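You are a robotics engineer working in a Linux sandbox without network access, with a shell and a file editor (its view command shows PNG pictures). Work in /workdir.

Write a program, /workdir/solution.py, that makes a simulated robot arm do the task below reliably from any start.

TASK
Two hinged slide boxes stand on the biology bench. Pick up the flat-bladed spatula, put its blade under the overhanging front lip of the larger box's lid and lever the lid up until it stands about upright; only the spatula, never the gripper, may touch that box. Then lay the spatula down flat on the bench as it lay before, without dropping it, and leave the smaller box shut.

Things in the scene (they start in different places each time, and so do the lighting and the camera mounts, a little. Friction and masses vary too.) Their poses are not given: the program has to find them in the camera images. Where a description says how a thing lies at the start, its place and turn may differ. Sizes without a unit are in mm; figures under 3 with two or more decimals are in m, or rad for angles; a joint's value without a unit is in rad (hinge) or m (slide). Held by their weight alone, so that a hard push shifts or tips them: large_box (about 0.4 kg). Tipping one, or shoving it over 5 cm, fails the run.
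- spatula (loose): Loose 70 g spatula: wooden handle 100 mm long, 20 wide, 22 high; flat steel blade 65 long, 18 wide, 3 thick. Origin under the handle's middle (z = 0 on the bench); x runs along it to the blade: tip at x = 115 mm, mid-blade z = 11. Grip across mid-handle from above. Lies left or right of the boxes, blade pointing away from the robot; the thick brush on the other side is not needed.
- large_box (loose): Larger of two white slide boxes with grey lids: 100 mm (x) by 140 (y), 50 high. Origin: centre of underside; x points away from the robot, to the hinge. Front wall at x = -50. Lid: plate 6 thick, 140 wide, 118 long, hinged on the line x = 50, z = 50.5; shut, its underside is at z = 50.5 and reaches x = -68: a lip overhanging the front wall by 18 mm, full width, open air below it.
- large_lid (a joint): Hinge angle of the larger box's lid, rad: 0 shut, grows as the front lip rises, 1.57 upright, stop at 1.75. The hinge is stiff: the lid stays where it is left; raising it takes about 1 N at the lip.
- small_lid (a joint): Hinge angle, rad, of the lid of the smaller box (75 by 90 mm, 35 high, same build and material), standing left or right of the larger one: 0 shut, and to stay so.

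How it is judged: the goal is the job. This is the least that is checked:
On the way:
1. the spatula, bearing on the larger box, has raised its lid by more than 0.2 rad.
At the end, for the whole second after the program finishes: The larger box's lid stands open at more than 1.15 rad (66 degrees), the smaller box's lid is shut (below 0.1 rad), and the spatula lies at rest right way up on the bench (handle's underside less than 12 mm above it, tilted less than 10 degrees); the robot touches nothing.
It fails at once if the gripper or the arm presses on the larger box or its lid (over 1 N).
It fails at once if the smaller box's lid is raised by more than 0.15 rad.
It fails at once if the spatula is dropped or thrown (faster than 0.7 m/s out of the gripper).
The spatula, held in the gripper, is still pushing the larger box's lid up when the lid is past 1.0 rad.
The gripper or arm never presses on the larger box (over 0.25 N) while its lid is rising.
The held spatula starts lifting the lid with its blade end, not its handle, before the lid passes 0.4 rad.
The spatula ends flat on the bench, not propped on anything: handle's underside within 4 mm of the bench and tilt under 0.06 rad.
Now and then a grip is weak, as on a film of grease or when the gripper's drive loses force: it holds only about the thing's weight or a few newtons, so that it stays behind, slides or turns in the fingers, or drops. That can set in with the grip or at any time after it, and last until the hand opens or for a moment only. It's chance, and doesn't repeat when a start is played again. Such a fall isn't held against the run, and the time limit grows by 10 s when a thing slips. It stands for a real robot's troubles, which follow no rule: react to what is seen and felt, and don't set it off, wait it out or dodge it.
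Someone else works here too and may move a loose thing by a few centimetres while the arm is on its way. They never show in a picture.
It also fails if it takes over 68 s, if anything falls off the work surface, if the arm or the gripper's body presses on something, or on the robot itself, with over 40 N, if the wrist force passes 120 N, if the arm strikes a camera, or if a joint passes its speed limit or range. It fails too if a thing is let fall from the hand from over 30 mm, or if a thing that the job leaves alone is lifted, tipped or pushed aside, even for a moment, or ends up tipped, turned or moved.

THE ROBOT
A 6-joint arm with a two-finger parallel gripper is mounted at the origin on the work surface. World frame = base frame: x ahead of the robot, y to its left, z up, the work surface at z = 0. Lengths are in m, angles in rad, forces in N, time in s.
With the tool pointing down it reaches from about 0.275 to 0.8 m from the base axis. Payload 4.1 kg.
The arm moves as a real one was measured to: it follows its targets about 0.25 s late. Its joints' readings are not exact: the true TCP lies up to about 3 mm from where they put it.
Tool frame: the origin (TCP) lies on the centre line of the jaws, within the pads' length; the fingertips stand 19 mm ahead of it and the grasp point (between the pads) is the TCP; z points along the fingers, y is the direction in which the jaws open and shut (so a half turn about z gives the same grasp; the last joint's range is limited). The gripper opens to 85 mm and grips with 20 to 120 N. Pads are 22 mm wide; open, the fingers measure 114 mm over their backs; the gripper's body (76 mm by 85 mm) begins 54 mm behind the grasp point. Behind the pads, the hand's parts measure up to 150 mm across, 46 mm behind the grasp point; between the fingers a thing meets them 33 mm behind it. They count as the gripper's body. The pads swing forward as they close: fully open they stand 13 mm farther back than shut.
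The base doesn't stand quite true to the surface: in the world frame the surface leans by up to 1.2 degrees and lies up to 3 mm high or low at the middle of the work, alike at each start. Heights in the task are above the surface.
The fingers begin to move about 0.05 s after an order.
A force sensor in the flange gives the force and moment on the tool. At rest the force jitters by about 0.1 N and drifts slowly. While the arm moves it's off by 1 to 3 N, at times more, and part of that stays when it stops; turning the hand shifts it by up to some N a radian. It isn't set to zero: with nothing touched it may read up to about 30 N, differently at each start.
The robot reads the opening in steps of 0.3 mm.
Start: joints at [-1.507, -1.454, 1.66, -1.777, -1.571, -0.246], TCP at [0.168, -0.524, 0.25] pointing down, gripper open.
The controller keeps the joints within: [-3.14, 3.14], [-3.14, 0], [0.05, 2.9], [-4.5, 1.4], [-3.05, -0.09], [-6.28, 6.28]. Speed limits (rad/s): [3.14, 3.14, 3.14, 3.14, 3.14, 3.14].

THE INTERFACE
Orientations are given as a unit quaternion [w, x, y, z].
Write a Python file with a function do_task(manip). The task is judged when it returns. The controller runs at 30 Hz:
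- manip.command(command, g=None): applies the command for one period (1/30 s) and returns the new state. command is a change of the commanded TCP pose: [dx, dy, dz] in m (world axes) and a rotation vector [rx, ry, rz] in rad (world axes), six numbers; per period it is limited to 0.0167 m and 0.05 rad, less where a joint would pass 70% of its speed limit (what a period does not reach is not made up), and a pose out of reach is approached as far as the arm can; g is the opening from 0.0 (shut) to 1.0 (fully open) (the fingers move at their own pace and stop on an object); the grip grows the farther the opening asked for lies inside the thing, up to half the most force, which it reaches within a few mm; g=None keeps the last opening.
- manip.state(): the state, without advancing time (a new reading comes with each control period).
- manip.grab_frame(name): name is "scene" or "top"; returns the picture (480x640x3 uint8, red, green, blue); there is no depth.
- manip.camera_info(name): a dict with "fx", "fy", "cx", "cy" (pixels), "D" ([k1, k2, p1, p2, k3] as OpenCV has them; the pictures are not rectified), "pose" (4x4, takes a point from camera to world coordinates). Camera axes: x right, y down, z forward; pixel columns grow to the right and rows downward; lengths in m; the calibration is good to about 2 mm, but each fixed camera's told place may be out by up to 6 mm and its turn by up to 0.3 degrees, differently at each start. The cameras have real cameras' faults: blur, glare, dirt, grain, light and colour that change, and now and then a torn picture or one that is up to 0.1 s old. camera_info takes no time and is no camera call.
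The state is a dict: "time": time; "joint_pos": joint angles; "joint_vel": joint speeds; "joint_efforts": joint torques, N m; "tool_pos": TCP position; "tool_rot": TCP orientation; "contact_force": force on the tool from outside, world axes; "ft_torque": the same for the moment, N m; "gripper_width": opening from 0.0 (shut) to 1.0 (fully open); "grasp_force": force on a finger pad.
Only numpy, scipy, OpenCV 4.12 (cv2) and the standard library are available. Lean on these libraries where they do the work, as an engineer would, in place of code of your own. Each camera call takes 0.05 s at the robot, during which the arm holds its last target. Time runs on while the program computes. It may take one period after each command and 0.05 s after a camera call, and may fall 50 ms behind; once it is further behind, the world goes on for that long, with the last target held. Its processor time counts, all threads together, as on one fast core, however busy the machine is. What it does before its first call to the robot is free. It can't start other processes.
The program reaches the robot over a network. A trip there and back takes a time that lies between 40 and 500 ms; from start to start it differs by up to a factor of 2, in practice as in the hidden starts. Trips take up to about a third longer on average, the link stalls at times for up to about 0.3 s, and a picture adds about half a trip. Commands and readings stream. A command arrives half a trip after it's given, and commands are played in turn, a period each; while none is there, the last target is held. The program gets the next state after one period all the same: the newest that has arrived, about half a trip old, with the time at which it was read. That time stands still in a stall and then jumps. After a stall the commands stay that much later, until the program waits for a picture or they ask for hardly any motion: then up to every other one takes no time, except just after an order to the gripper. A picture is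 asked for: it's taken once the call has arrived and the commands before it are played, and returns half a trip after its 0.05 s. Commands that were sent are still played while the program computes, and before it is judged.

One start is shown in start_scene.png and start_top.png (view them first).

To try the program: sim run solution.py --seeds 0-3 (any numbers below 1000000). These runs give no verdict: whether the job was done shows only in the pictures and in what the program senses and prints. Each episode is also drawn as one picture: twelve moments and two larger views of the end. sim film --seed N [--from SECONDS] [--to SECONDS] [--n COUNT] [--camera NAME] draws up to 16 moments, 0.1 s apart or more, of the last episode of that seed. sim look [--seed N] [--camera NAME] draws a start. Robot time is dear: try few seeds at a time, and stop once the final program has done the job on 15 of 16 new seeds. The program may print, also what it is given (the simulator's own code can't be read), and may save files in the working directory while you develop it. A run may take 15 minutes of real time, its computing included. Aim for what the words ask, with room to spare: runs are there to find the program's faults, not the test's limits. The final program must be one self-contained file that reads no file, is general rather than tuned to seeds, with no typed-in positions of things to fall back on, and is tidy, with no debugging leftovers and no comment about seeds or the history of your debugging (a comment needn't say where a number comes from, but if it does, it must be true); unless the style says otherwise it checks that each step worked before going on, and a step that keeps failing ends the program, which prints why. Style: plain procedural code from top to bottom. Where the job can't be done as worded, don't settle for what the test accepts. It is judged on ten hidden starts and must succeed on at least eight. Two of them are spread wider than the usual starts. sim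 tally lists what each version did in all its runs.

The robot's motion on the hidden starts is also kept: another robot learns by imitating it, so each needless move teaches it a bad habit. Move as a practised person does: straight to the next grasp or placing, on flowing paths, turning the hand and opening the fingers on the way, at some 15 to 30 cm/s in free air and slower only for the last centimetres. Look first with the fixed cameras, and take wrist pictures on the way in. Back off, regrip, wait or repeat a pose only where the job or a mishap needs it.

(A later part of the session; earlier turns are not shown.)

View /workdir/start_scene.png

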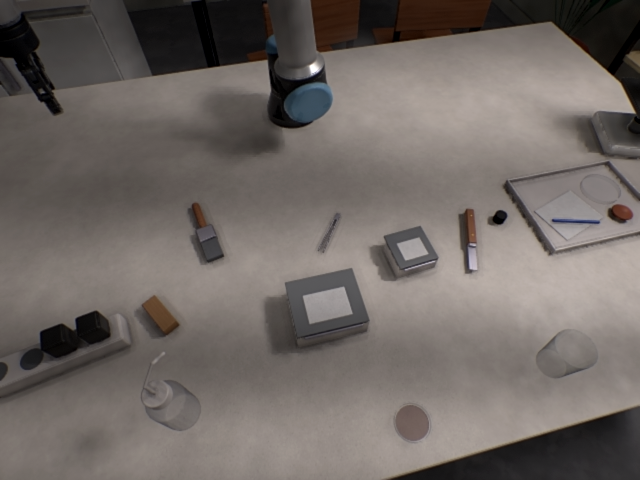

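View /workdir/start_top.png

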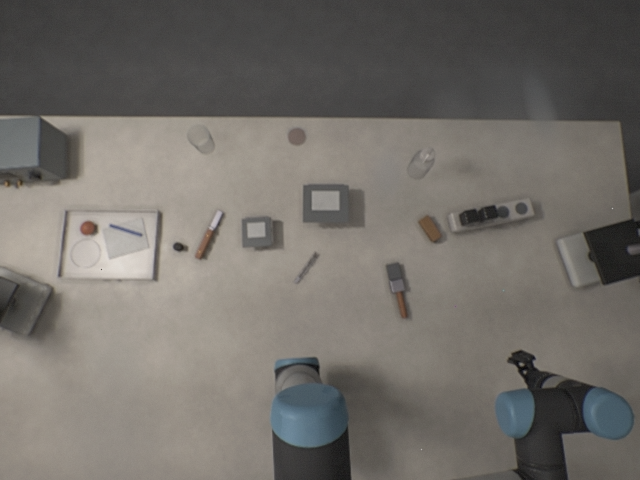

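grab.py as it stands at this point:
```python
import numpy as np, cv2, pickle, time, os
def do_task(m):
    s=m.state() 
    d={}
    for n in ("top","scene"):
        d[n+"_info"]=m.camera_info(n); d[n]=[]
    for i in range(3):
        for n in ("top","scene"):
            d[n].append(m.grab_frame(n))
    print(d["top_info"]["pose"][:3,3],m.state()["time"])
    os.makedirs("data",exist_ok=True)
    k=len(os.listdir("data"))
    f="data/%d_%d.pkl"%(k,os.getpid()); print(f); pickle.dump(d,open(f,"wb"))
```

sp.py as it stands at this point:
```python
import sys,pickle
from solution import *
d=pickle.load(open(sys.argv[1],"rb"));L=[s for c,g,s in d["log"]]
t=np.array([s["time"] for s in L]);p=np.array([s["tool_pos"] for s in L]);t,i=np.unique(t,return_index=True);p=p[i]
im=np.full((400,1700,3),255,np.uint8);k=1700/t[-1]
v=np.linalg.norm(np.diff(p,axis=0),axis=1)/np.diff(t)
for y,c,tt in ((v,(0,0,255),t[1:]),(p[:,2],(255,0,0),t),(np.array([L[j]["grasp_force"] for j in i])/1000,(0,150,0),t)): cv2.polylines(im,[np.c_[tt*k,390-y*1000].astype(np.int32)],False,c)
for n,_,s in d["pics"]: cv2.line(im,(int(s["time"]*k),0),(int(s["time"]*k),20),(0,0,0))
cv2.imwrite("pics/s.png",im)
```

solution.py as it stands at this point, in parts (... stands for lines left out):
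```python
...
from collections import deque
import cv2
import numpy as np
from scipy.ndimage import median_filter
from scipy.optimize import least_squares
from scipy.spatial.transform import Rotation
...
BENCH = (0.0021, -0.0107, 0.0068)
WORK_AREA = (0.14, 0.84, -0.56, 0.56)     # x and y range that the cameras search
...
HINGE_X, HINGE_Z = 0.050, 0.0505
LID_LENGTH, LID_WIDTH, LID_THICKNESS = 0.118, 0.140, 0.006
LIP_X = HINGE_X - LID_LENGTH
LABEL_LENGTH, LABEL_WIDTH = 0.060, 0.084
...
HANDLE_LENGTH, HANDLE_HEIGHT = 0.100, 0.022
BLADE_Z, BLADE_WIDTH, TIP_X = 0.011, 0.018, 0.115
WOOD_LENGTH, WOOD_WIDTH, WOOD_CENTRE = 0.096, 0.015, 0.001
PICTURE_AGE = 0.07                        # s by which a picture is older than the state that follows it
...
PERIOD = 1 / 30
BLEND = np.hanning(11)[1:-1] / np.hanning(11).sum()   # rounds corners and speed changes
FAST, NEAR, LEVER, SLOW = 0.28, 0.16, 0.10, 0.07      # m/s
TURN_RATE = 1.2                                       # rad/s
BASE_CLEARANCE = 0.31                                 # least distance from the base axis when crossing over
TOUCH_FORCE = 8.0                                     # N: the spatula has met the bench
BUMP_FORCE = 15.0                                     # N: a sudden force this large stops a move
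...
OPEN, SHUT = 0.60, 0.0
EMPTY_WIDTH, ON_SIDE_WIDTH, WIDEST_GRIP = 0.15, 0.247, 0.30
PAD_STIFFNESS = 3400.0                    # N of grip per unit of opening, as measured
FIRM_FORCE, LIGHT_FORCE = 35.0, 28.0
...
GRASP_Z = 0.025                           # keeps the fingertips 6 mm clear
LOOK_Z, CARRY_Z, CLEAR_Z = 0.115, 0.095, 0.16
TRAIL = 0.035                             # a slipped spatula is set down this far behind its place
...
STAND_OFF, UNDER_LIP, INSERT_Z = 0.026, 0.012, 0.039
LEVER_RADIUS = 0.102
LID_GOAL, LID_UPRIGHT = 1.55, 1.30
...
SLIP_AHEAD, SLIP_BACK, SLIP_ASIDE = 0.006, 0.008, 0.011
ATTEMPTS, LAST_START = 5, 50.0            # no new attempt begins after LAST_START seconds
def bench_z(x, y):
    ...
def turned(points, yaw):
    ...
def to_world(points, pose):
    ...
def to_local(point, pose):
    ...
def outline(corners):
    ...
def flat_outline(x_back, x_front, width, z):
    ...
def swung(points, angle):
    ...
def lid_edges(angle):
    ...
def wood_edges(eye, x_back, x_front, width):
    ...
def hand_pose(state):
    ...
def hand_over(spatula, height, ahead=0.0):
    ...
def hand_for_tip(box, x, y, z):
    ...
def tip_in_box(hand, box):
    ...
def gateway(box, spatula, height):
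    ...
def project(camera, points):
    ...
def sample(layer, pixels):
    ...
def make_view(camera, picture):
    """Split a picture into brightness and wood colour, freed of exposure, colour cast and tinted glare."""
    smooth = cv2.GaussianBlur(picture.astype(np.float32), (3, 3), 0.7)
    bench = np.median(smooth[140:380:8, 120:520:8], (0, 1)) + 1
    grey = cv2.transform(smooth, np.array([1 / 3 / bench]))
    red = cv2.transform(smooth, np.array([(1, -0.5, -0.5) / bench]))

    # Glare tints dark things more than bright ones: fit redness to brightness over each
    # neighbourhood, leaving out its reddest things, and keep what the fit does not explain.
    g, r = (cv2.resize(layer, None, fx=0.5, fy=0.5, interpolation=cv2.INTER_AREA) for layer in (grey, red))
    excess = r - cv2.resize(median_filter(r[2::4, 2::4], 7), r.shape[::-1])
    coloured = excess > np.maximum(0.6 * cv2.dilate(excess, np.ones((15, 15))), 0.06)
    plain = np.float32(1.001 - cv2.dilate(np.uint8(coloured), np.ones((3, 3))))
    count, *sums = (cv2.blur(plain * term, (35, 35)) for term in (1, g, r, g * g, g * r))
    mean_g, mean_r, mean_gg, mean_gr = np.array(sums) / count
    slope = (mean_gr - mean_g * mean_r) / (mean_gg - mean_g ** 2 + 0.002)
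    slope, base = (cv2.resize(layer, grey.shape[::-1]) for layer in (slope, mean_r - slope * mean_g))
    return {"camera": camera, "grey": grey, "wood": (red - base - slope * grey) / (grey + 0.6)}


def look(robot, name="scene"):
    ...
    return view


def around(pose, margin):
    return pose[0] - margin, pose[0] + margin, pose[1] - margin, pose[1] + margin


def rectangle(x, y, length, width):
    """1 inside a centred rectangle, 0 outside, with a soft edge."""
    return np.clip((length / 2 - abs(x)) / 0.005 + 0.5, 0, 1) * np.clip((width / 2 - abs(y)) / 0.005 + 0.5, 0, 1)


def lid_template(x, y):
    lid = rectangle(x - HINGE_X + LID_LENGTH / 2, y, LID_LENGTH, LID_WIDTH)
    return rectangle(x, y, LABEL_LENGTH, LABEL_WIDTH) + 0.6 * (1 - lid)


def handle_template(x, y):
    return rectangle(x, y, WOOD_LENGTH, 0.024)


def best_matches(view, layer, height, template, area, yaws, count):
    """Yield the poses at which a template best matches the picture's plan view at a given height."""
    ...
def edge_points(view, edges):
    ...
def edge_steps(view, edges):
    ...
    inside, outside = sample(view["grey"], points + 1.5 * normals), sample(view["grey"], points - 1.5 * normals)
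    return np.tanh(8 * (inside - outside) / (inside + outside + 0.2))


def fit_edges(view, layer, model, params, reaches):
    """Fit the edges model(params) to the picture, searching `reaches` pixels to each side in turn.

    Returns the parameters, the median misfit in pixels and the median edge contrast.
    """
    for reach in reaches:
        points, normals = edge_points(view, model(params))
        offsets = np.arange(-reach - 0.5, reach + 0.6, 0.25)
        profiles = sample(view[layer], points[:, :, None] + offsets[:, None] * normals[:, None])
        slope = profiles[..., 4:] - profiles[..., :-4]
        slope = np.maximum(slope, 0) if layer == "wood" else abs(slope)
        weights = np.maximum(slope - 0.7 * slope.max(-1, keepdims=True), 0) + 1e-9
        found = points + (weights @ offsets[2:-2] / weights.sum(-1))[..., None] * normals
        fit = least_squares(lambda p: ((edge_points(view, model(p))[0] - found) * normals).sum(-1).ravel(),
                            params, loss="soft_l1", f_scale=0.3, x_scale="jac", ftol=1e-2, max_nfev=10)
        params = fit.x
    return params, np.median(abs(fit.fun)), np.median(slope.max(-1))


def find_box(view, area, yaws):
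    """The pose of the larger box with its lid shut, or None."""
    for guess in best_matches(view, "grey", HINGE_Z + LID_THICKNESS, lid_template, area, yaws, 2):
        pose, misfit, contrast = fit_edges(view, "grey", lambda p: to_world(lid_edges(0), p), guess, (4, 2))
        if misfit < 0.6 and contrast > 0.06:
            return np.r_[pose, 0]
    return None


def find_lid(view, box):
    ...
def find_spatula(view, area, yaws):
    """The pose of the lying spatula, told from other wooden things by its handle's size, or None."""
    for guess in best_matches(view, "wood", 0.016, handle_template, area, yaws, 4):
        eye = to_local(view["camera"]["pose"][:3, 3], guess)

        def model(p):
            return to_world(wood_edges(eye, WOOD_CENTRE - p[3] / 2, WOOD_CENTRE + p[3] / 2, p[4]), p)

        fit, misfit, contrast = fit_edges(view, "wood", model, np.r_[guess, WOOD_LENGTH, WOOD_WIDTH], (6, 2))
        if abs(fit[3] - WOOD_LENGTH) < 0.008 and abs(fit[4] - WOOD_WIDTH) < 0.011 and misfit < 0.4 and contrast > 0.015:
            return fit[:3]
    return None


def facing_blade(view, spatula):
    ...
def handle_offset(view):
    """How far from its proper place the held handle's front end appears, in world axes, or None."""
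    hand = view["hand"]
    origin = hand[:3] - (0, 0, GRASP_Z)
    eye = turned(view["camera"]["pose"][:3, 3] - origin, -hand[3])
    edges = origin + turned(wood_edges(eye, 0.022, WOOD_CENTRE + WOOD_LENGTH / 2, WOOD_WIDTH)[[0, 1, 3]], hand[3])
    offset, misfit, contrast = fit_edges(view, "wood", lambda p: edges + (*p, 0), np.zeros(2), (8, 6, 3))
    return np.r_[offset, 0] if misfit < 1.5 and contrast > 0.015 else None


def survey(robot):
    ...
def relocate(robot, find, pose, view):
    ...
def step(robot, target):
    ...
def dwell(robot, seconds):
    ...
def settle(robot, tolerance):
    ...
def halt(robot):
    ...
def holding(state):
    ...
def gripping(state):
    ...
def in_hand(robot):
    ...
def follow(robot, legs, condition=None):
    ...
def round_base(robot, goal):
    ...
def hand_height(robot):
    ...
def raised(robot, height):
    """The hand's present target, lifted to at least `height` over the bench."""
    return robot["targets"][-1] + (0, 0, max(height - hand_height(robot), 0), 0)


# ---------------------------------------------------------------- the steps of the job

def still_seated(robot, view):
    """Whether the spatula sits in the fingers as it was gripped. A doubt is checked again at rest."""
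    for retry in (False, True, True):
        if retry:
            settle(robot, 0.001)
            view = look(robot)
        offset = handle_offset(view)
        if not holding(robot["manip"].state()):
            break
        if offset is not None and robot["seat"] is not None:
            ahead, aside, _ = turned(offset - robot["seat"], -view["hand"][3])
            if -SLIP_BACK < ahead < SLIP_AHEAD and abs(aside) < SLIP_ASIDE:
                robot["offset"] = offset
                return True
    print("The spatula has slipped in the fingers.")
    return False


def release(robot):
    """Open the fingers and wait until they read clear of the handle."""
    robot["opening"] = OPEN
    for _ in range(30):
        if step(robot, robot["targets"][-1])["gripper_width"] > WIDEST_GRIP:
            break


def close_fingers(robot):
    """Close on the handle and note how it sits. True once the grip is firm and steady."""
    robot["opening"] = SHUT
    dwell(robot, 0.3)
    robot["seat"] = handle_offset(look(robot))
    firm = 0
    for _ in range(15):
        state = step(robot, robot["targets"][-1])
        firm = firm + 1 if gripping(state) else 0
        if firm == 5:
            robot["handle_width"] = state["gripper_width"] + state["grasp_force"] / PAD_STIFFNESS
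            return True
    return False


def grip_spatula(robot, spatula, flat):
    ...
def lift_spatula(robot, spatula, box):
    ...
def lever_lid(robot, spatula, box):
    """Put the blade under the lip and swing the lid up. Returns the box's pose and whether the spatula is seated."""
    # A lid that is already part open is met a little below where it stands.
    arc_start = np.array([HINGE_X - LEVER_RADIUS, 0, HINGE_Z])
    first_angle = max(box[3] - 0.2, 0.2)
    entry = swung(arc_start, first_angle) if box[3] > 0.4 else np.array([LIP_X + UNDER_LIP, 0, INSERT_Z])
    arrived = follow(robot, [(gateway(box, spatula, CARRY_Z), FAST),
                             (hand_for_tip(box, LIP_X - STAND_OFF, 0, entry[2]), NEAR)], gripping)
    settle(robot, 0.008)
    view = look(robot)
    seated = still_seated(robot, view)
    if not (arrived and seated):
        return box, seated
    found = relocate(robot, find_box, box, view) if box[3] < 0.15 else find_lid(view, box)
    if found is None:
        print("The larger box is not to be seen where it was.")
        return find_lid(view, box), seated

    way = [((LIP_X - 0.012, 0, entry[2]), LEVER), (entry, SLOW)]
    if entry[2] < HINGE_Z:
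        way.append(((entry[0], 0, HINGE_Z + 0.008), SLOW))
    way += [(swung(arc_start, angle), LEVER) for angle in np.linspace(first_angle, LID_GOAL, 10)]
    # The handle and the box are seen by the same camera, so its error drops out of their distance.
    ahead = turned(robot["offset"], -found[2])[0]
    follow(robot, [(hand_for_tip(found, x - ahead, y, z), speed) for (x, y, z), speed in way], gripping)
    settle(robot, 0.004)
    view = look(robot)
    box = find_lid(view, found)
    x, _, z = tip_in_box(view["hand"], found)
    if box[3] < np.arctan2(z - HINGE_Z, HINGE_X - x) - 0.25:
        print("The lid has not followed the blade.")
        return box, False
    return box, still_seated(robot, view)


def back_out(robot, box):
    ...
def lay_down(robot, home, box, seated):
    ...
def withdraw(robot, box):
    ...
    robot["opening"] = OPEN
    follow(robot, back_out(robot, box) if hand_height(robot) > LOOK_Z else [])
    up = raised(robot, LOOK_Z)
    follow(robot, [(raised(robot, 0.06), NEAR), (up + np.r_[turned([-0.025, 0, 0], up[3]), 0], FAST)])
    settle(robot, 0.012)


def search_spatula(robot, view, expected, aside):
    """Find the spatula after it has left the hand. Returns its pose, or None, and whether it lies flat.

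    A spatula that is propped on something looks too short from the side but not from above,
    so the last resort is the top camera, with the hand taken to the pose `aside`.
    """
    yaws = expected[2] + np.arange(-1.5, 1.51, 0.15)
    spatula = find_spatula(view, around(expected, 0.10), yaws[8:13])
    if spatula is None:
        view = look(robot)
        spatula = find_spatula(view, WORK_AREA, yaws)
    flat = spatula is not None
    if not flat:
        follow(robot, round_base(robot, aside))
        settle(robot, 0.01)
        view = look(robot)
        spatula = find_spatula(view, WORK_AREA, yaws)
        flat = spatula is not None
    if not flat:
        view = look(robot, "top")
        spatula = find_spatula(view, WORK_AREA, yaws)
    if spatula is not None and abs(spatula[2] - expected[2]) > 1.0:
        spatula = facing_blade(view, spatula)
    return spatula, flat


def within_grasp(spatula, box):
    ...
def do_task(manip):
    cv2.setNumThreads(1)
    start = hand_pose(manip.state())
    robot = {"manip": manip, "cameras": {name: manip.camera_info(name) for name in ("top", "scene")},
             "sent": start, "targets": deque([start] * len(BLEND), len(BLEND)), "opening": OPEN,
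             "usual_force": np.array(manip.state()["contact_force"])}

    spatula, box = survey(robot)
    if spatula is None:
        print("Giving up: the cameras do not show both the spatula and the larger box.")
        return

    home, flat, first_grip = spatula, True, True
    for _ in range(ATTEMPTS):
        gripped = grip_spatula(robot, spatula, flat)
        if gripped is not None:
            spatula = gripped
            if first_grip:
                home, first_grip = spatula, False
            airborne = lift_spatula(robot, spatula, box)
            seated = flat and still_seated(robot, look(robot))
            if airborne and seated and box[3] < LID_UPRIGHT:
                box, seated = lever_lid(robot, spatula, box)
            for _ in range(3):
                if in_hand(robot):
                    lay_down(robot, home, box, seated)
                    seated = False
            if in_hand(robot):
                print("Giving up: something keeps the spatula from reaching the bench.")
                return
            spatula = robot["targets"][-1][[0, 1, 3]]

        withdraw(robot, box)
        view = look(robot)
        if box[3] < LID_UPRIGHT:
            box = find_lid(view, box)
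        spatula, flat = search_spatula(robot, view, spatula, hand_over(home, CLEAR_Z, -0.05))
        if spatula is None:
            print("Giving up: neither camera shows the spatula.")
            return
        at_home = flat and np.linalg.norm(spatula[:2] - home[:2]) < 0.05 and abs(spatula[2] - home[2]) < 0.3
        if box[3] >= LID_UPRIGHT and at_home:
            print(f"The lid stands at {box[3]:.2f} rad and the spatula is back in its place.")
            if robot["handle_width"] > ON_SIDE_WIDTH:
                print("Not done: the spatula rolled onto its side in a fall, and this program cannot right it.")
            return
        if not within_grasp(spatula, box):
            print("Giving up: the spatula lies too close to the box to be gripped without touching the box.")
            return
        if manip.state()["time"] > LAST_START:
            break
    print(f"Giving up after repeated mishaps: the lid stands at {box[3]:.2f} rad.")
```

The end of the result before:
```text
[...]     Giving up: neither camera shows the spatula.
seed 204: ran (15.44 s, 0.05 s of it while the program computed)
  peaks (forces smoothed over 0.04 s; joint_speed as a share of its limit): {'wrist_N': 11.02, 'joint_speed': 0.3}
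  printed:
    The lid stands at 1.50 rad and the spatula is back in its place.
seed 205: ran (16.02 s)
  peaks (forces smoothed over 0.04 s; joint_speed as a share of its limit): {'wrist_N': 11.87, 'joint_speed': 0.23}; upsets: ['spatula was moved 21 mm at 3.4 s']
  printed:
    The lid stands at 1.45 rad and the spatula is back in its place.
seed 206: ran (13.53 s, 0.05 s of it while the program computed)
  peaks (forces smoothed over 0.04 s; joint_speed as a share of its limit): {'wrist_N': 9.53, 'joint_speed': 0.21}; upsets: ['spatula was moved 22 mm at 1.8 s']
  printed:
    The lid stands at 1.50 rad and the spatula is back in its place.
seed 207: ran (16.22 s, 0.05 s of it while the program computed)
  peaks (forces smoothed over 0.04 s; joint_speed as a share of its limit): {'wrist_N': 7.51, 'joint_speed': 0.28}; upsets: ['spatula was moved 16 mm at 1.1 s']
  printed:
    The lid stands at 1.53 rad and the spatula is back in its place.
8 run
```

```bash
cd /workdir; python3 mkdev.py; sim run dev.py --seeds 203 | tee o.txt; f=$(grep -o "rec/[0-9_]*.pkl" o.txt); cat > t9.py <<'E'
exec(open("t4.py").read().split("for W,")[0])
import sys
np.set_printoptions(precision=3)
d=pickle.load(open(sys.argv[1],"rb"));t=[]
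for k,(n,p,s) in enumerate(d["pics"]):
    v=make_view(d["info"][n],p); last.clear()
    r=find_spatula(v,WORK_AREA,np.arange(-1.2,1.21,.15)); print(k,n,s["time"],s["tool_pos"],r)
    for l in last: print("     ",l[0],"%.2f %.3f"%l[1:])
    if k in(1,2,len(d["pics"])-1): t.append(np.hstack([p[...,::-1],cv2.cvtColor(np.uint8(np.clip(v["wood"]*700+60,0,255)),cv2.COLOR_GRAY2BGR)]))
cv2.imwrite("pics/s.png",np.vstack(t))
E
python3 t9.py $f
```

View /workdir/pics/s.png

```text
seed 203: ran (8.45 s, 0.64 s of it while the program computed)
  peaks (forces smoothed over 0.04 s; joint_speed as a share of its limit): {'wrist_N': 1.13, 'joint_speed': 0.26}; upsets: ['spatula was moved 23 mm at 4.3 s']
  printed:
    The spatula is not where it was.
    Giving up: neither camera shows the spatula.
    rec/3662_12147.pkl 11 ['lid 0.00/12']
seed 203 drawn, picture: /workdir/pics/film_73_203.png
1 run
0 top 0.0917 [ 0.168 -0.524  0.25 ] [ 0.551  0.407 -0.123]
      [ 0.551  0.407 -0.123  0.094  0.011] 0.08 0.047
1 scene 0.2667 [ 0.168 -0.524  0.25 ] None
      [ 0.397 -0.321 -0.131  0.078  0.011] 0.10 0.060
      [ 0.582 -0.388  0.384  0.09   0.031] 0.14 0.039
      [ 0.562  0.398 -0.113  0.095  0.   ] 0.04 0.037
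      [0.636 0.482 1.49  0.075 0.   ] 0.43 0.020
2 scene 0.4583 [ 0.168 -0.524  0.25 ] None
      [ 0.397 -0.321 -0.13   0.077  0.011] 0.09 0.059
      [ 0.582 -0.388  0.385  0.09   0.031] 0.15 0.040
      [ 0.561  0.398 -0.111  0.095  0.   ] 0.04 0.038
      [0.636 0.482 1.517 0.073 0.   ] 0.24 0.021
3 scene 0.6583 [ 0.168 -0.524  0.25 ] None
      [ 0.397 -0.321 -0.131  0.078  0.011] 0.09 0.058
      [ 0.582 -0.388  0.383  0.09   0.031] 0.14 0.040
      [ 0.561  0.398 -0.113  0.094  0.   ] 0.03 0.038
      [0.637 0.482 1.448 0.071 0.002] 0.24 0.020
4 scene 4.7667 [0.526 0.389 0.112] None
      [ 0.581 -0.388  0.373  0.089  0.032] 0.08 0.040
      [ 0.398 -0.321 -0.138  0.077  0.01 ] 0.11 0.046
      [ 0.55   0.418 -0.107  0.097 -0.001] 0.02 0.040
      [ 0.509  0.427 -0.322  0.102  0.002] 0.10 0.013
5 scene 4.9333 [0.533 0.403 0.1  ] None
      [ 0.581 -0.388  0.373  0.09   0.032] 0.09 0.038
      [ 0.397 -0.321 -0.139  0.077  0.01 ] 0.09 0.048
      [ 0.55   0.418 -0.11   0.096 -0.   ] 0.01 0.038
      [0.545 0.236 1.158 0.085 0.035] 0.43 0.002
6 scene 5.1 [0.535 0.407 0.096] None
      [ 0.582 -0.388  0.376  0.09   0.031] 0.10 0.039
      [ 0.397 -0.321 -0.12   0.077  0.011] 0.09 0.048
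      [ 0.551  0.418 -0.11   0.096 -0.   ] 0.02 0.035
      [ 0.561  0.24  -1.115  0.103  0.035] 0.58 0.004
7 scene 5.875 [0.519 0.411 0.11 ] None
      [ 0.581 -0.388  0.375  0.089  0.031] 0.10 0.039
      [ 0.397 -0.321 -0.139  0.077  0.01 ] 0.12 0.046
      [ 0.55   0.418 -0.109  0.097 -0.001] 0.03 0.039
      [0.541 0.235 1.334 0.091 0.034] 0.52 0.003
8 scene 6.0583 [0.517 0.411 0.113] None
      [ 0.581 -0.388  0.376  0.089  0.031] 0.10 0.038
      [ 0.397 -0.321 -0.14   0.077  0.01 ] 0.12 0.045
      [ 0.55   0.418 -0.108  0.097 -0.001] 0.00 0.036
      [ 0.513  0.425 -0.328  0.091  0.004] 0.19 0.017
9 scene 6.9 [0.502 0.413 0.157] None
      [ 0.581 -0.388  0.376  0.089  0.031] 0.11 0.039
      [ 0.397 -0.321 -0.138  0.077  0.01 ] 0.10 0.047
      [ 0.547  0.419 -0.111  0.091 -0.001] 0.00 0.011
      [ 0.514  0.426 -0.28   0.108 -0.   ] 0.09 0.007
10 top 7.0667 [0.502 0.413 0.159] None
      [ 0.388 -0.309 -0.109  0.079  0.013] 0.09 0.047
      [ 0.572 -0.377  0.361  0.08   0.033] 0.05 0.046
      [ 0.424 -0.311 -0.016  0.091  0.011] 0.18 0.006
      [0.432 0.326 0.41  0.102 0.002] 0.11 0.005
```

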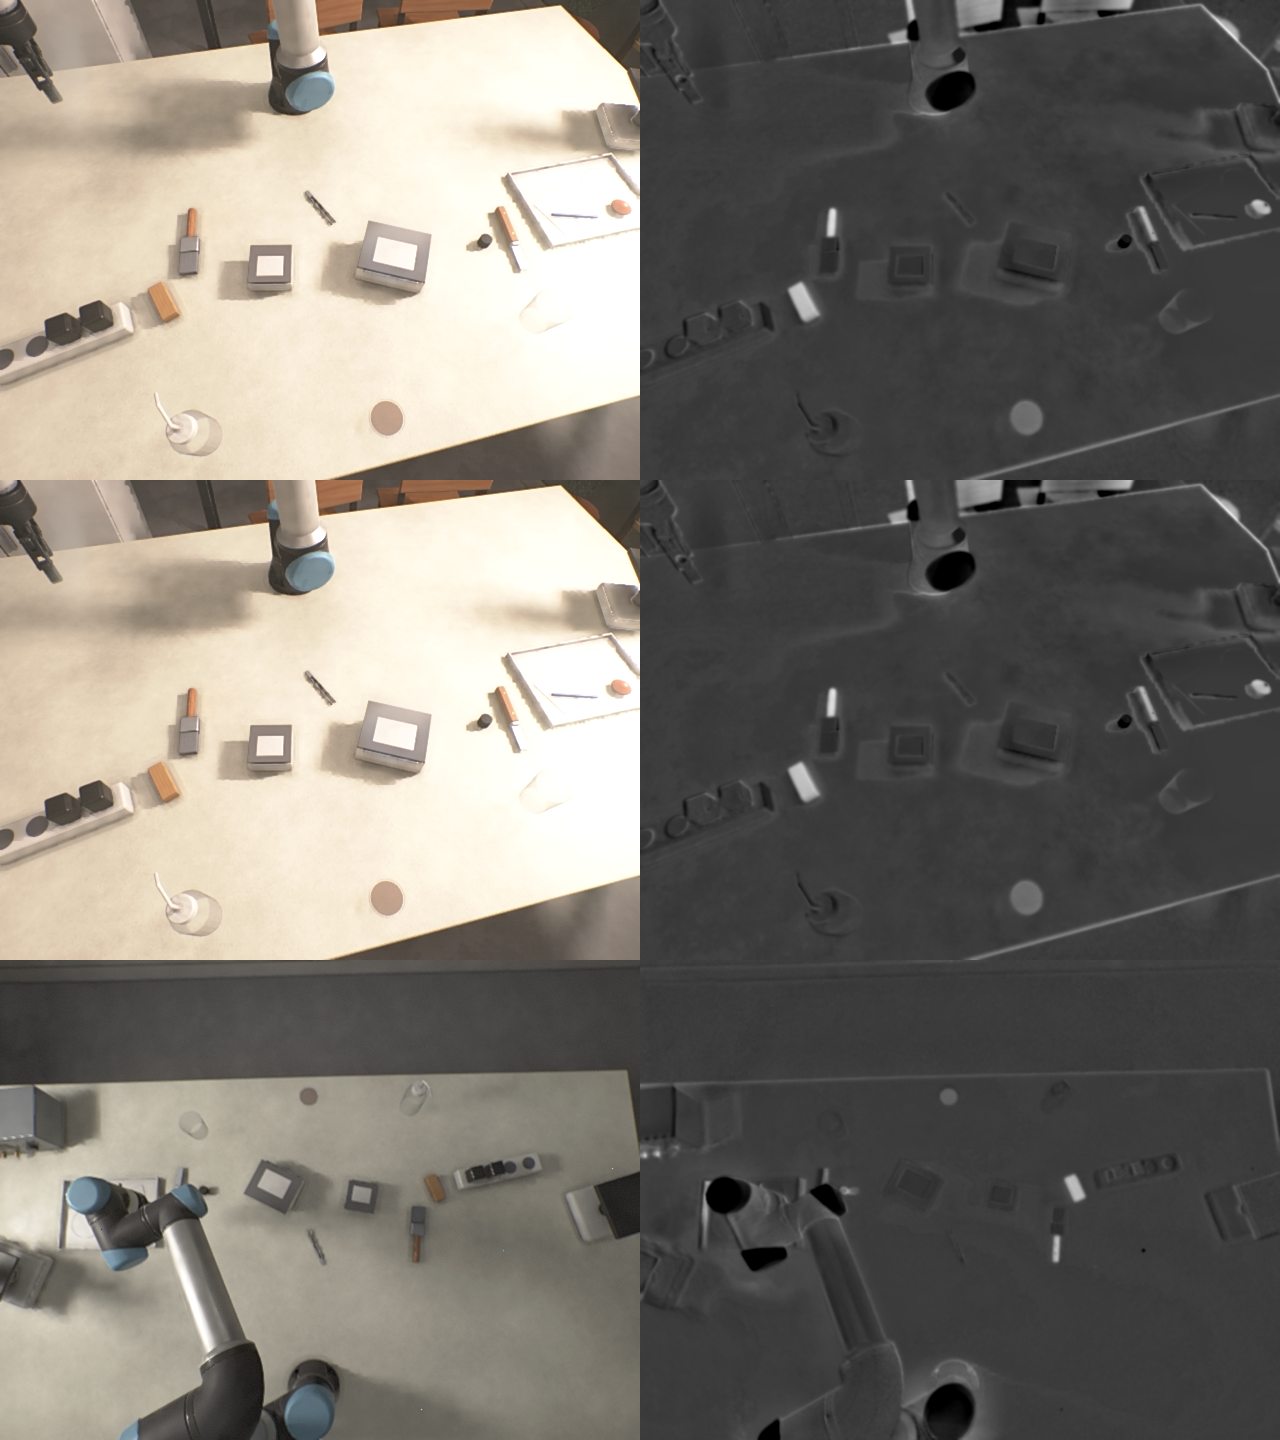

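```bash
cd /workdir; python3 - <<'E'
s=open("solution.py").read()
def rep(a,b):
    global s
    assert s.count(a)==1,a
    s=s.replace(a,b)
rep("and the median edge contrast.","and each edge's contrast.")
rep("np.median(slope.max(-1))\n","np.median(slope.max(-1), -1)\n")
rep("if misfit < 0.6 and contrast > 0.06:","if misfit < 0.6 and np.median(contrast) > 0.05:")
rep('''        if abs(fit[3] - WOOD_LENGTH) < 0.008 and abs(fit[4] - WOOD_WIDTH) < 0.011 and misfit < 0.4 and contrast > 0.015:
            return fit[:3]
''','''        length, width = fit[3:]
        if abs(length - WOOD_LENGTH) < 0.008 and -0.006 < width < 0.026 and misfit < 0.4 and contrast.min() > 0.011:
            # What is missing of the width is the shaded flank, on the camera's side.
            missing = max(WOOD_WIDTH - width, 0)
            return np.r_[to_world([0, np.copysign(missing / 2, eye[1]), 0], fit)[:2], fit[2]]
''')
rep("misfit < 1.5 and contrast > 0.015 else","misfit < 2.0 and contrast.min() > 0.008 else")
a=s.index("def still_seated");b=s.index("def release")
s=s[:a]+'''def still_seated(robot, view, if_unseen=True):
    """Whether the spatula sits in the fingers as it was gripped. A doubt is checked again at rest.

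    `if_unseen` is the answer when the fingers hold the handle but the camera cannot make it out.
    """
    seated = if_unseen
    for retry in (False, True, True):
        if not holding(robot["manip"].state()):
            print("The spatula has left the fingers.")
            return False
        if robot["seat"] is None:
            break
        if retry:
            settle(robot, 0.001)
            view = look(robot)
        offset = handle_offset(view)
        if offset is not None:
            ahead, aside, _ = turned(offset - robot["seat"], -view["hand"][3])
            seated = -SLIP_BACK < ahead < SLIP_AHEAD and abs(aside) < SLIP_ASIDE
            if seated:
                robot["offset"] = offset
                break
    if not seated:
        print("The spatula is not seen to sit in the fingers as it was gripped.")
    return seated


'''+s[b:]
rep("    return box, still_seated(robot, view)\n","    return box, still_seated(robot, view, if_unseen=False)\n")
rep('''    robot["seat"] = handle_offset(look(robot))
''','''    robot["seat"], robot["offset"] = handle_offset(look(robot)), np.zeros(3)
''')
rep("def search_spatula(robot, view, expected, aside):","def search_spatula(robot, view, expected, home, box):")
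rep("with the hand taken to the pose `aside`.","with the hand taken out of its way.")
rep('''        follow(robot, round_base(robot, aside))
''','''        near_home = np.linalg.norm(expected[:2] - home[:2]) < 0.1
        aside = gateway(box, home, CLEAR_Z) if near_home else hand_over(home, CLEAR_Z, -0.05)
        follow(robot, round_base(robot, aside))
''')
rep("spatula, hand_over(home, CLEAR_Z, -0.05))\n        if spatula is None","spatula, home, box)\n        if spatula is None")
open("solution.py","w").write(s)
E
sed -i 's/range(3)/range(1)/' grab.py; sim run grab.py --seeds 300-335 | grep -c ran
cat > t10.py <<'E'
import solution as S
from solution import *
import pickle,glob
np.set_printoptions(precision=1,suppress=True,linewidth=200)
fe=S.fit_edges; last=[]
def spy(*a):
    r=fe(*a); last.append(r); return r
S.fit_edges=spy
P=[]
for f in sorted(glob.glob("d/*.pkl")+glob.glob("data/*.pkl")):
    d=pickle.load(open(f,"rb")); P.append((f,[(d[n+"_info"],d[n][0]) for n in("top","scene")]))
for f in ("rec/3662_12147.pkl","rec/3329_2011.pkl"):
    d=pickle.load(open(f,"rb")); P.append((f,[(d["info"][n],p) for n,p,s in d["pics"][:2]]))
Y=np.arange(-1.2,1.21,.15)
for f,pp in P:
    o=[];txt=""
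    for c,p in pp:
        v=make_view(c,p); s=find_spatula(v,WORK_AREA,Y); a=last[-1]; b=find_box(v,WORK_AREA,Y); e=last[-1]; o.append((s,b))
        txt+=" | L%.0f W%2.0f m%.2f c%.3f box m%.2f c%.2f"%(*a[0][3:]*1e3,a[1],a[2].min(),e[1],np.median(e[2]))
    try: print(f[:12].ljust(12),txt,(o[0][0]-o[1][0])*1e3,(o[0][1]-o[1][1])[:3]*1e3)
    except TypeError: print(f,txt,"MISS",o)
E
python3 t10.py
```

```text
36
d/0.pkl       | L96 W17 m0.06 c0.055 box m0.24 c0.18 | L98 W15 m0.06 c0.071 box m0.22 c0.21 [10.2  0.3  9.6] [10.8 -0.7  4.9]
d/1.pkl       | L95 W16 m0.05 c0.046 box m0.10 c0.15 | L97 W16 m0.05 c0.067 box m0.22 c0.21 [-8.9  9.   0.7] [ -6.6   9.8 -13.2]
d/10.pkl      | L96 W17 m0.04 c0.054 box m0.18 c0.16 | L96 W19 m0.07 c0.070 box m0.25 c0.21 [-3.8 -4.6 -3.2] [-1.1 -5.7 -3.9]
d/11.pkl      | L96 W16 m0.06 c0.040 box m0.21 c0.16 | L96 W15 m0.06 c0.077 box m0.29 c0.25 [-5.8  3.5 -2.3] [-3.   2.4  6. ]
d/12.pkl      | L96 W15 m0.04 c0.056 box m0.19 c0.20 | L96 W16 m0.06 c0.067 box m0.25 c0.23 [-6.4  7.1  2.1] [-3.   3.6  1.7]
d/13.pkl      | L94 W13 m0.08 c0.043 box m0.14 c0.14 | L96 W10 m0.06 c0.041 box m0.15 c0.19 [  4.    4.9 -10.2] [8.1 1.9 7. ]
d/2.pkl       | L96 W18 m0.10 c0.055 box m0.16 c0.16 | L96 W18 m0.07 c0.063 box m0.23 c0.20 [ 3.8 -4.6  4.1] [ 8.7 -2.3 -2.5]
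d/3.pkl       | L94 W11 m0.04 c0.027 box m0.26 c0.16 | L95 W12 m0.08 c0.022 box m0.18 c0.21 [-3.5  0.5 -4.1] [  0.3  -3.7 -12.1]
d/4.pkl       | L97 W17 m0.04 c0.044 box m0.24 c0.16 | L98 W19 m0.08 c0.062 box m0.20 c0.24 [-1.8  0.3 -6. ] [ 1.6 -3.8 -7.5]
d/5.pkl       | L92 W11 m0.08 c0.022 box m0.28 c0.16 | L95 W11 m0.06 c0.036 box m0.17 c0.21 [-0.8  2.5  7.1] [-1.5  0.8 13.2]
d/6.pkl       | L96 W17 m0.09 c0.049 box m0.20 c0.15 | L96 W14 m0.05 c0.069 box m0.22 c0.19 [-4.8 -2.3 -8.8] [-2.8 -2.9  0.2]
d/7.pkl       | L93 W12 m0.12 c0.032 box m0.20 c0.17 | L94 W11 m0.14 c0.025 box m0.22 c0.24 [-1.3 -4.4  6.8] [ 2.4 -3.5  9.4]
d/8.pkl       | L94 W10 m0.08 c0.028 box m0.18 c0.15 | L94 W11 m0.07 c0.026 box m0.32 c0.18 [-11.9   5.1  -7.1] [-5.  -0.  -3.5]
d/9.pkl       | L96 W17 m0.13 c0.043 box m0.19 c0.17 | L96 W16 m0.08 c0.062 box m0.13 c0.25 [ 7.9 -0.9 -7.8] [11.1 -0.6 -0.4]
data/0_13397  | L97 W17 m0.09 c0.051 box m0.17 c0.16 | L94 W15 m0.07 c0.053 box m0.21 c0.20 [ -2.8 -15.7  18.1] [ -1.8 -10.8  12.6]
data/10_1440  | L97 W16 m0.04 c0.047 box m0.20 c0.16 | L96 W15 m0.08 c0.064 box m0.14 c0.21 [ 1.  -7.4  2.4] [ 3.3 -6.9 14.4]
data/11_1440  | L97 W14 m0.06 c0.049 box m0.15 c0.16 | L94 W12 m0.10 c0.049 box m0.25 c0.19 [10.2  5.9 15.4] [11.9  4.5 -0.3]
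data/12_1487  | L96 W16 m0.06 c0.049 box m0.17 c0.15 | L97 W18 m0.08 c0.071 box m0.20 c0.21 [2.1 9.6 9.4] [1.8 9.9 7.3]
data/13_1487  | L95 W16 m0.04 c0.050 box m0.23 c0.16 | L97 W14 m0.06 c0.072 box m0.20 c0.22 [-2.8 -6.4  9.6] [-2.7 -6.9  2.1]
data/14_1487  | L97 W16 m0.06 c0.053 box m0.12 c0.14 | L97 W11 m0.07 c0.024 box m0.25 c0.16 [-2.9 -1.5 -5.2] [-1.4  0.4 -2.1]
data/15_1488  | L97 W16 m0.07 c0.045 box m0.16 c0.18 | L97 W10 m0.09 c0.018 box m0.33 c0.24 [-8.1 -7.9 20.1] [-8.  -4.   4.3]
data/16_15297.pkl  | L95 W17 m0.06 c0.049 box m0.23 c0.17 | L96 W16 m0.07 c0.050 box m0.96 c0.01 MISS [(array([ 0.5, -0.3, -0.4]), array([0.6, 0.2, 0.3, 0. ])), (array([ 0.5, -0.3, -0.4]), None)]
data/17_1530  | L97 W14 m0.06 c0.021 box m0.19 c0.17 | L93 W13 m0.05 c0.024 box m0.23 c0.22 [ -7.4   6.7 -21.7] [-4.9  2.3 -2.3]
data/18_1530  | L95 W14 m0.05 c0.049 box m0.22 c0.18 | L95 W13 m0.08 c0.045 box m0.22 c0.22 [-6.   1.3 -4.5] [-3.6  0.1  7.4]
data/19_1530  | L95 W15 m0.04 c0.049 box m0.24 c0.15 | L98 W11 m0.06 c0.016 box m0.10 c0.19 [  1.8   5.1 -12.1] [ 2.   5.8 -0. ]
data/1_13400  | L95 W17 m0.06 c0.054 box m0.14 c0.16 | L97 W17 m0.05 c0.069 box m0.20 c0.20 [ 2.  -4.2  6.7] [ 3.1 -4.1  7.4]
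data/20_1577  | L93 W10 m0.06 c0.030 box m0.15 c0.18 | L98 W12 m0.06 c0.040 box m0.16 c0.24 [-0.  -0.9 12.4] [ 2.8  3.6 10.1]
data/21_1577  | L94 W13 m0.05 c0.047 box m0.32 c0.15 | L97 W10 m0.05 c0.041 box m0.21 c0.20 [ 1.1 -1.3  1. ] [ 2.5 -2.4 14.7]
data/22_1577  | L95 W16 m0.04 c0.055 box m0.17 c0.17 | L97 W16 m0.06 c0.063 box m0.26 c0.17 [-2.   7.8 -2.6] [-0.5  5.7 -3. ]
data/23_1578  | L96 W17 m0.05 c0.052 box m0.28 c0.16 | L97 W17 m0.08 c0.064 box m0.13 c0.19 [ 0.6 -5.  -5.4] [  2.4  -6.6 -10.8]
data/24_1619  | L96 W17 m0.08 c0.057 box m0.20 c0.20 | L96 W16 m0.10 c0.078 box m0.20 c0.24 [-6.5 -9.1 -8.1] [ -3.3 -11.6  -4.9]
data/25_1619  | L96 W14 m0.03 c0.047 box m0.29 c0.16 | L95 W13 m0.09 c0.051 box m0.20 c0.23 [ 8.   1.8 25.2] [8.2 1.6 0.8]
data/26_1620  | L97 W16 m0.05 c0.052 box m0.13 c0.16 | L97 W18 m0.07 c0.069 box m0.25 c0.25 [ 0.2  1.1 -7.2] [5.2 3.1 1.4]
data/27_1620  | L97 W17 m0.06 c0.045 box m0.20 c0.17 | L96 W11 m0.08 c0.022 box m0.25 c0.22 [ -7.7 -10.1  20.9] [-7.3 -8.3 -2.9]
data/28_1662  | L95 W10 m0.07 c0.029 box m0.20 c0.15 | L94 W 2 m0.16 c0.025 box m0.28 c0.20 [-6.1 -2.  42.6] [-4.  -2.2  4.5]
data/29_1662  | L96 W16 m0.05 c0.052 box m0.22 c0.18 | L98 W16 m0.08 c0.064 box m0.20 c0.21 [ -7.2 -10.3  -5.2] [ -4.7 -10.4 -17.3]
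data/2_13402  | L95 W13 m0.06 c0.042 box m0.11 c0.16 | L94 W12 m0.10 c0.033 box m0.23 c0.20 [3.2 3.3 7. ] [3.9 4.1 3.8]
data/30_16626.pkl  | L96 W16 m0.06 c0.052 box m0.19 c0.20 | L95 W17 m0.08 c0.060 box m0.88 c0.14 MISS [(array([ 0.4,  0.2, -0.5]), array([ 0.6,  0.2, -0. ,  0. ])), (array([ 0.4,  0.2, -0.5]), None)]
data/31_1662  | L94 W16 m0.06 c0.050 box m0.14 c0.14 | L96 W17 m0.08 c0.053 box m0.23 c0.20 [-0.8 -0.6 11.3] [ 0.4  0.  -5.2]
data/32_1704  | L96 W12 m0.04 c0.045 box m0.23 c0.16 | L96 W 6 m0.07 c0.039 box m0.20 c0.13 [ -2.4   2.  -20.6] [ -0.7   0.  -10.1]
data/33_1704  | L95 W16 m0.04 c0.052 box m0.19 c0.17 | L96 W16 m0.05 c0.078 box m0.17 c0.22 [ 6.7 -5.7  6.6] [ 5.6 -7.2  0.2]
data/34_1704  | L96 W18 m0.04 c0.055 box m0.22 c0.21 | L96 W20 m0.06 c0.067 box m0.38 c0.23 [ 1.9 -6.4  1.9] [ 5.3 -3.4  1.8]
data/35_1705  | L95 W14 m0.06 c0.041 box m0.26 c0.15 | L97 W 8 m0.06 c0.030 box m0.12 c0.19 [ -1.8  -3.8 -10.4] [ 1.2 -5.5  8.6]
data/3_13396  | L94 W12 m0.08 c0.047 box m0.15 c0.16 | L96 W11 m0.07 c0.031 box m0.17 c0.20 [-5.1  1.1  5.3] [-4.3  0.7  6.4]
data/4_13825  | L95 W18 m0.07 c0.055 box m0.21 c0.14 | L96 W16 m0.08 c0.074 box m0.29 c0.22 [-1.8  9.  10.4] [ 1.3  7.9 -2.6]
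data/5_13824  | L95 W15 m0.05 c0.053 box m0.15 c0.15 | L96 W14 m0.07 c0.059 box m0.19 c0.19 [ 3.2  1.  -3.8] [ 3.4  1.5 -6.2]
data/6_13829  | L94 W16 m0.05 c0.048 box m0.31 c0.18 | L95 W17 m0.06 c0.069 box m0.30 c0.22 [ 2.   3.9 -1.8] [  5.9   4.8 -13.4]
data/7_13821  | L95 W16 m0.05 c0.054 box m0.22 c0.18 | L97 W16 m0.08 c0.068 box m0.28 c0.20 [-1.2 11.3 -7.7] [ 0.6  8.7 -0.1]
data/8_14398  | L98 W17 m0.06 c0.051 box m0.27 c0.17 | L97 W18 m0.08 c0.068 box m0.14 c0.21 [-10.8   0.7   5. ] [-5.4  1.4  7. ]
data/9_14407  | L95 W16 m0.04 c0.050 box m0.20 c0.19 | L97 W17 m0.05 c0.068 box m0.16 c0.24 [ 2.4  1.1 -4.1] [3.7 1.3 3.4]
rec/3662_121  | L94 W11 m0.08 c0.038 box m0.18 c0.20 | L95 W 0 m0.04 c0.022 box m0.33 c0.16 [-10.   13.8 -10.1] [-7.2 10.9 -1.5]
rec/3329_201  | L95 W16 m0.03 c0.052 box m0.24 c0.17 | L97 W15 m0.08 c0.019 box m0.16 c0.23 [12.5 15.  -3. ] [ 14.7   8.2 -11.7]
```

```bash
cd /workdir; cat > t11.py <<'E'
exec(open("t10.py").read().split("P=[]")[0])
np.set_printoptions(precision=3)
t=[]
for f in ("data/16_15297.pkl","data/30_16626.pkl"):
    d=pickle.load(open(f,"rb"));Y=np.arange(-1.2,1.21,.15)
    print(find_box(make_view(d["top_info"],d["top"][0]),WORK_AREA,Y)); last.clear()
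    v=make_view(d["scene_info"],d["scene"][0]); find_box(v,WORK_AREA,Y); print(list(best_matches(v,"grey",.0565,lid_template,WORK_AREA,Y,4)),*last,sep="\n")
    t.append(cv2.resize(d["scene"][0][150:380,230:530,::-1],None,fx=3,fy=3,interpolation=cv2.INTER_CUBIC))
cv2.imwrite("pics/s.png",np.hstack(t))
E
python3 t11.py
```

View /workdir/pics/s.png

```text
[0.633 0.151 0.306 0.   ]
[array([ 0.492,  0.476, -0.   ]), array([ 0.62, -0.24,  1.2 ]), array([0.636, 0.148, 0.3  ]), array([ 0.732, -0.02 ,  0.15 ])]
(array([0.491, 0.476, 0.128]), np.float64(1.3816330714388354), array([0.032, 0.276, 0.185, 0.004, 0.167, 0.016, 0.013], dtype=float32))
(array([ 0.614, -0.241,  1.2  ]), np.float64(0.9560357289296642), array([0.004, 0.009, 0.076, 0.006, 0.008, 0.085, 0.01 ], dtype=float32))
[ 0.631  0.224 -0.043  0.   ]
[array([0.504, 0.48 , 1.2  ]), array([0.632, 0.22 , 1.2  ]), array([ 0.616,  0.484, -0.   ]), array([0.348, 0.448, 0.6  ])]
(array([0.495, 0.478, 1.293]), np.float64(1.025054009722308), array([0.005, 0.035, 0.144, 0.231, 0.165, 0.021, 0.013], dtype=float32))
(array([0.635, 0.215, 1.324]), np.float64(0.879018886015752), array([0.009, 0.171, 0.163, 0.148, 0.061, 0.072, 0.138], dtype=float32))
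```

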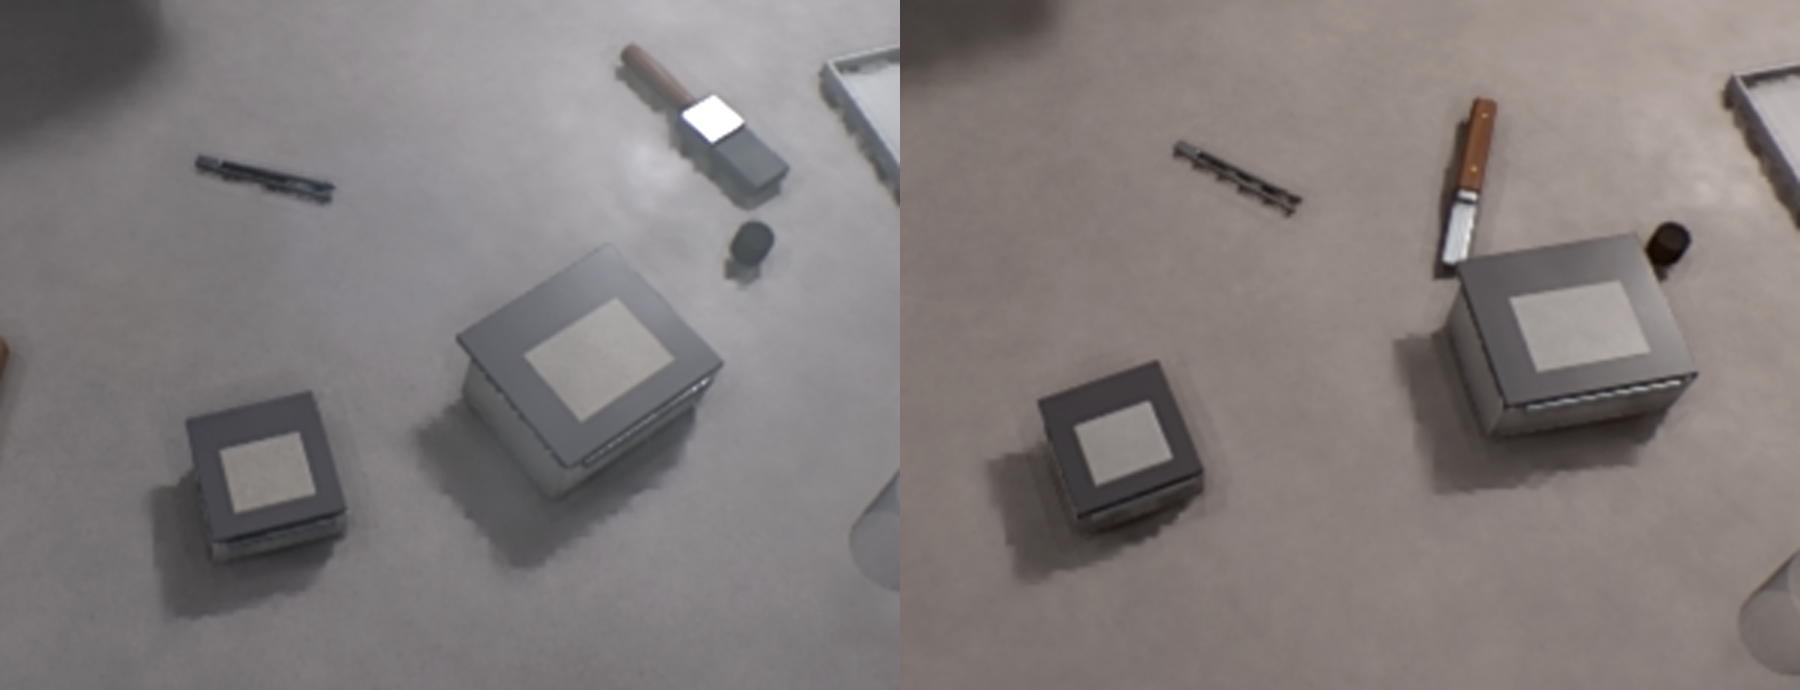

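```bash
cd /workdir; python3 - <<'E'
s=open("solution.py").read()
def rep(a,b):
    global s
    assert s.count(a)==1,a
    s=s.replace(a,b)
a=s.index("def rectangle");b=s.index("def handle_template")
s=s[:a]+'''def rectangle(x, y, length, width, edge=0.005):
    """1 inside a centred rectangle, 0 outside, with a soft edge."""
    return np.clip((length / 2 - abs(x)) / edge + 0.5, 0, 1) * np.clip((width / 2 - abs(y)) / edge + 0.5, 0, 1)


def label_template(x, y):
    """The lid's label as it shows in a view's "detail" layer."""
    return rectangle(x, y, LABEL_LENGTH, LABEL_WIDTH) - rectangle(x, y, LABEL_LENGTH, LABEL_WIDTH, 0.025)


'''+s[b:]
rep('''"grey", HINGE_Z + LID_THICKNESS, lid_template, area, yaws, 2)''','''"detail", HINGE_Z + LID_THICKNESS, label_template, area, yaws, 3)''')
rep('''    return {"camera": camera, "grey": grey, "wood": (red - base - slope * grey) / (grey + 0.6)}
''','''    return {"camera": camera, "grey": grey, "wood": (red - base - slope * grey) / (grey + 0.6),
            "detail": np.clip(grey - cv2.blur(grey, (11, 11)), -0.08, 0.08)}
''')
rep("Split a picture into brightness and wood colour, freed of exposure, colour cast and tinted glare.","Split a picture into brightness, fine detail and wood colour, freed of exposure, cast and tinted glare.")
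open("solution.py","w").write(s)
E
python3 t10.py | awk '{print}' | grep -c MISS; cat > t12.py <<'E'
exec(open("t10.py").read().split("for f,pp in P")[0])
n=[];mf=[];cc=[];gap=[]
for f,pp in P:
    o=[]
    for c,p in pp:
        last.clear(); b=find_box(make_view(c,p),WORK_AREA,Y); n.append(len(last)); mf.append(last[-1][1]); cc.append(np.median(last[-1][2])); o.append(b)
    gap.append(abs(o[0]-o[1])[:3])
print(np.bincount(n),max(mf),min(cc),np.max(gap,0)*1e3)
# local re-looks with the arm in the picture
bad=0;tot=0;offs=[]
for f in glob.glob("rec/*.pkl"):
    d=pickle.load(open(f,"rb")); c=d["info"]["scene"]; b=find_box(make_view(c,d["pics"][1][1]),WORK_AREA,Y)
    for n,p,s in d["pics"][2:]:
        h=hand_pose(s)
        if n=="scene" and .15<s["gripper_width"]<.3 and abs(tip_in_box(h,b)-(-.094,0,.037)).max()<.012:
            v=make_view(c,p); v["hand"]=h; r=find_box(v,around(b+[.03,-.03,0,0],.14),b[2]+np.arange(-.6,.61,.15)); tot+=1
            if r is None or abs(r-b).max()>.01 or handle_offset(v) is None: print(f,s["time"],r,b)
print(tot)
E
python3 t12.py
```

```text
0
[  0 104] 0.39546766669874917 0.1137082 [14.7 11.6 16.9]
35
```

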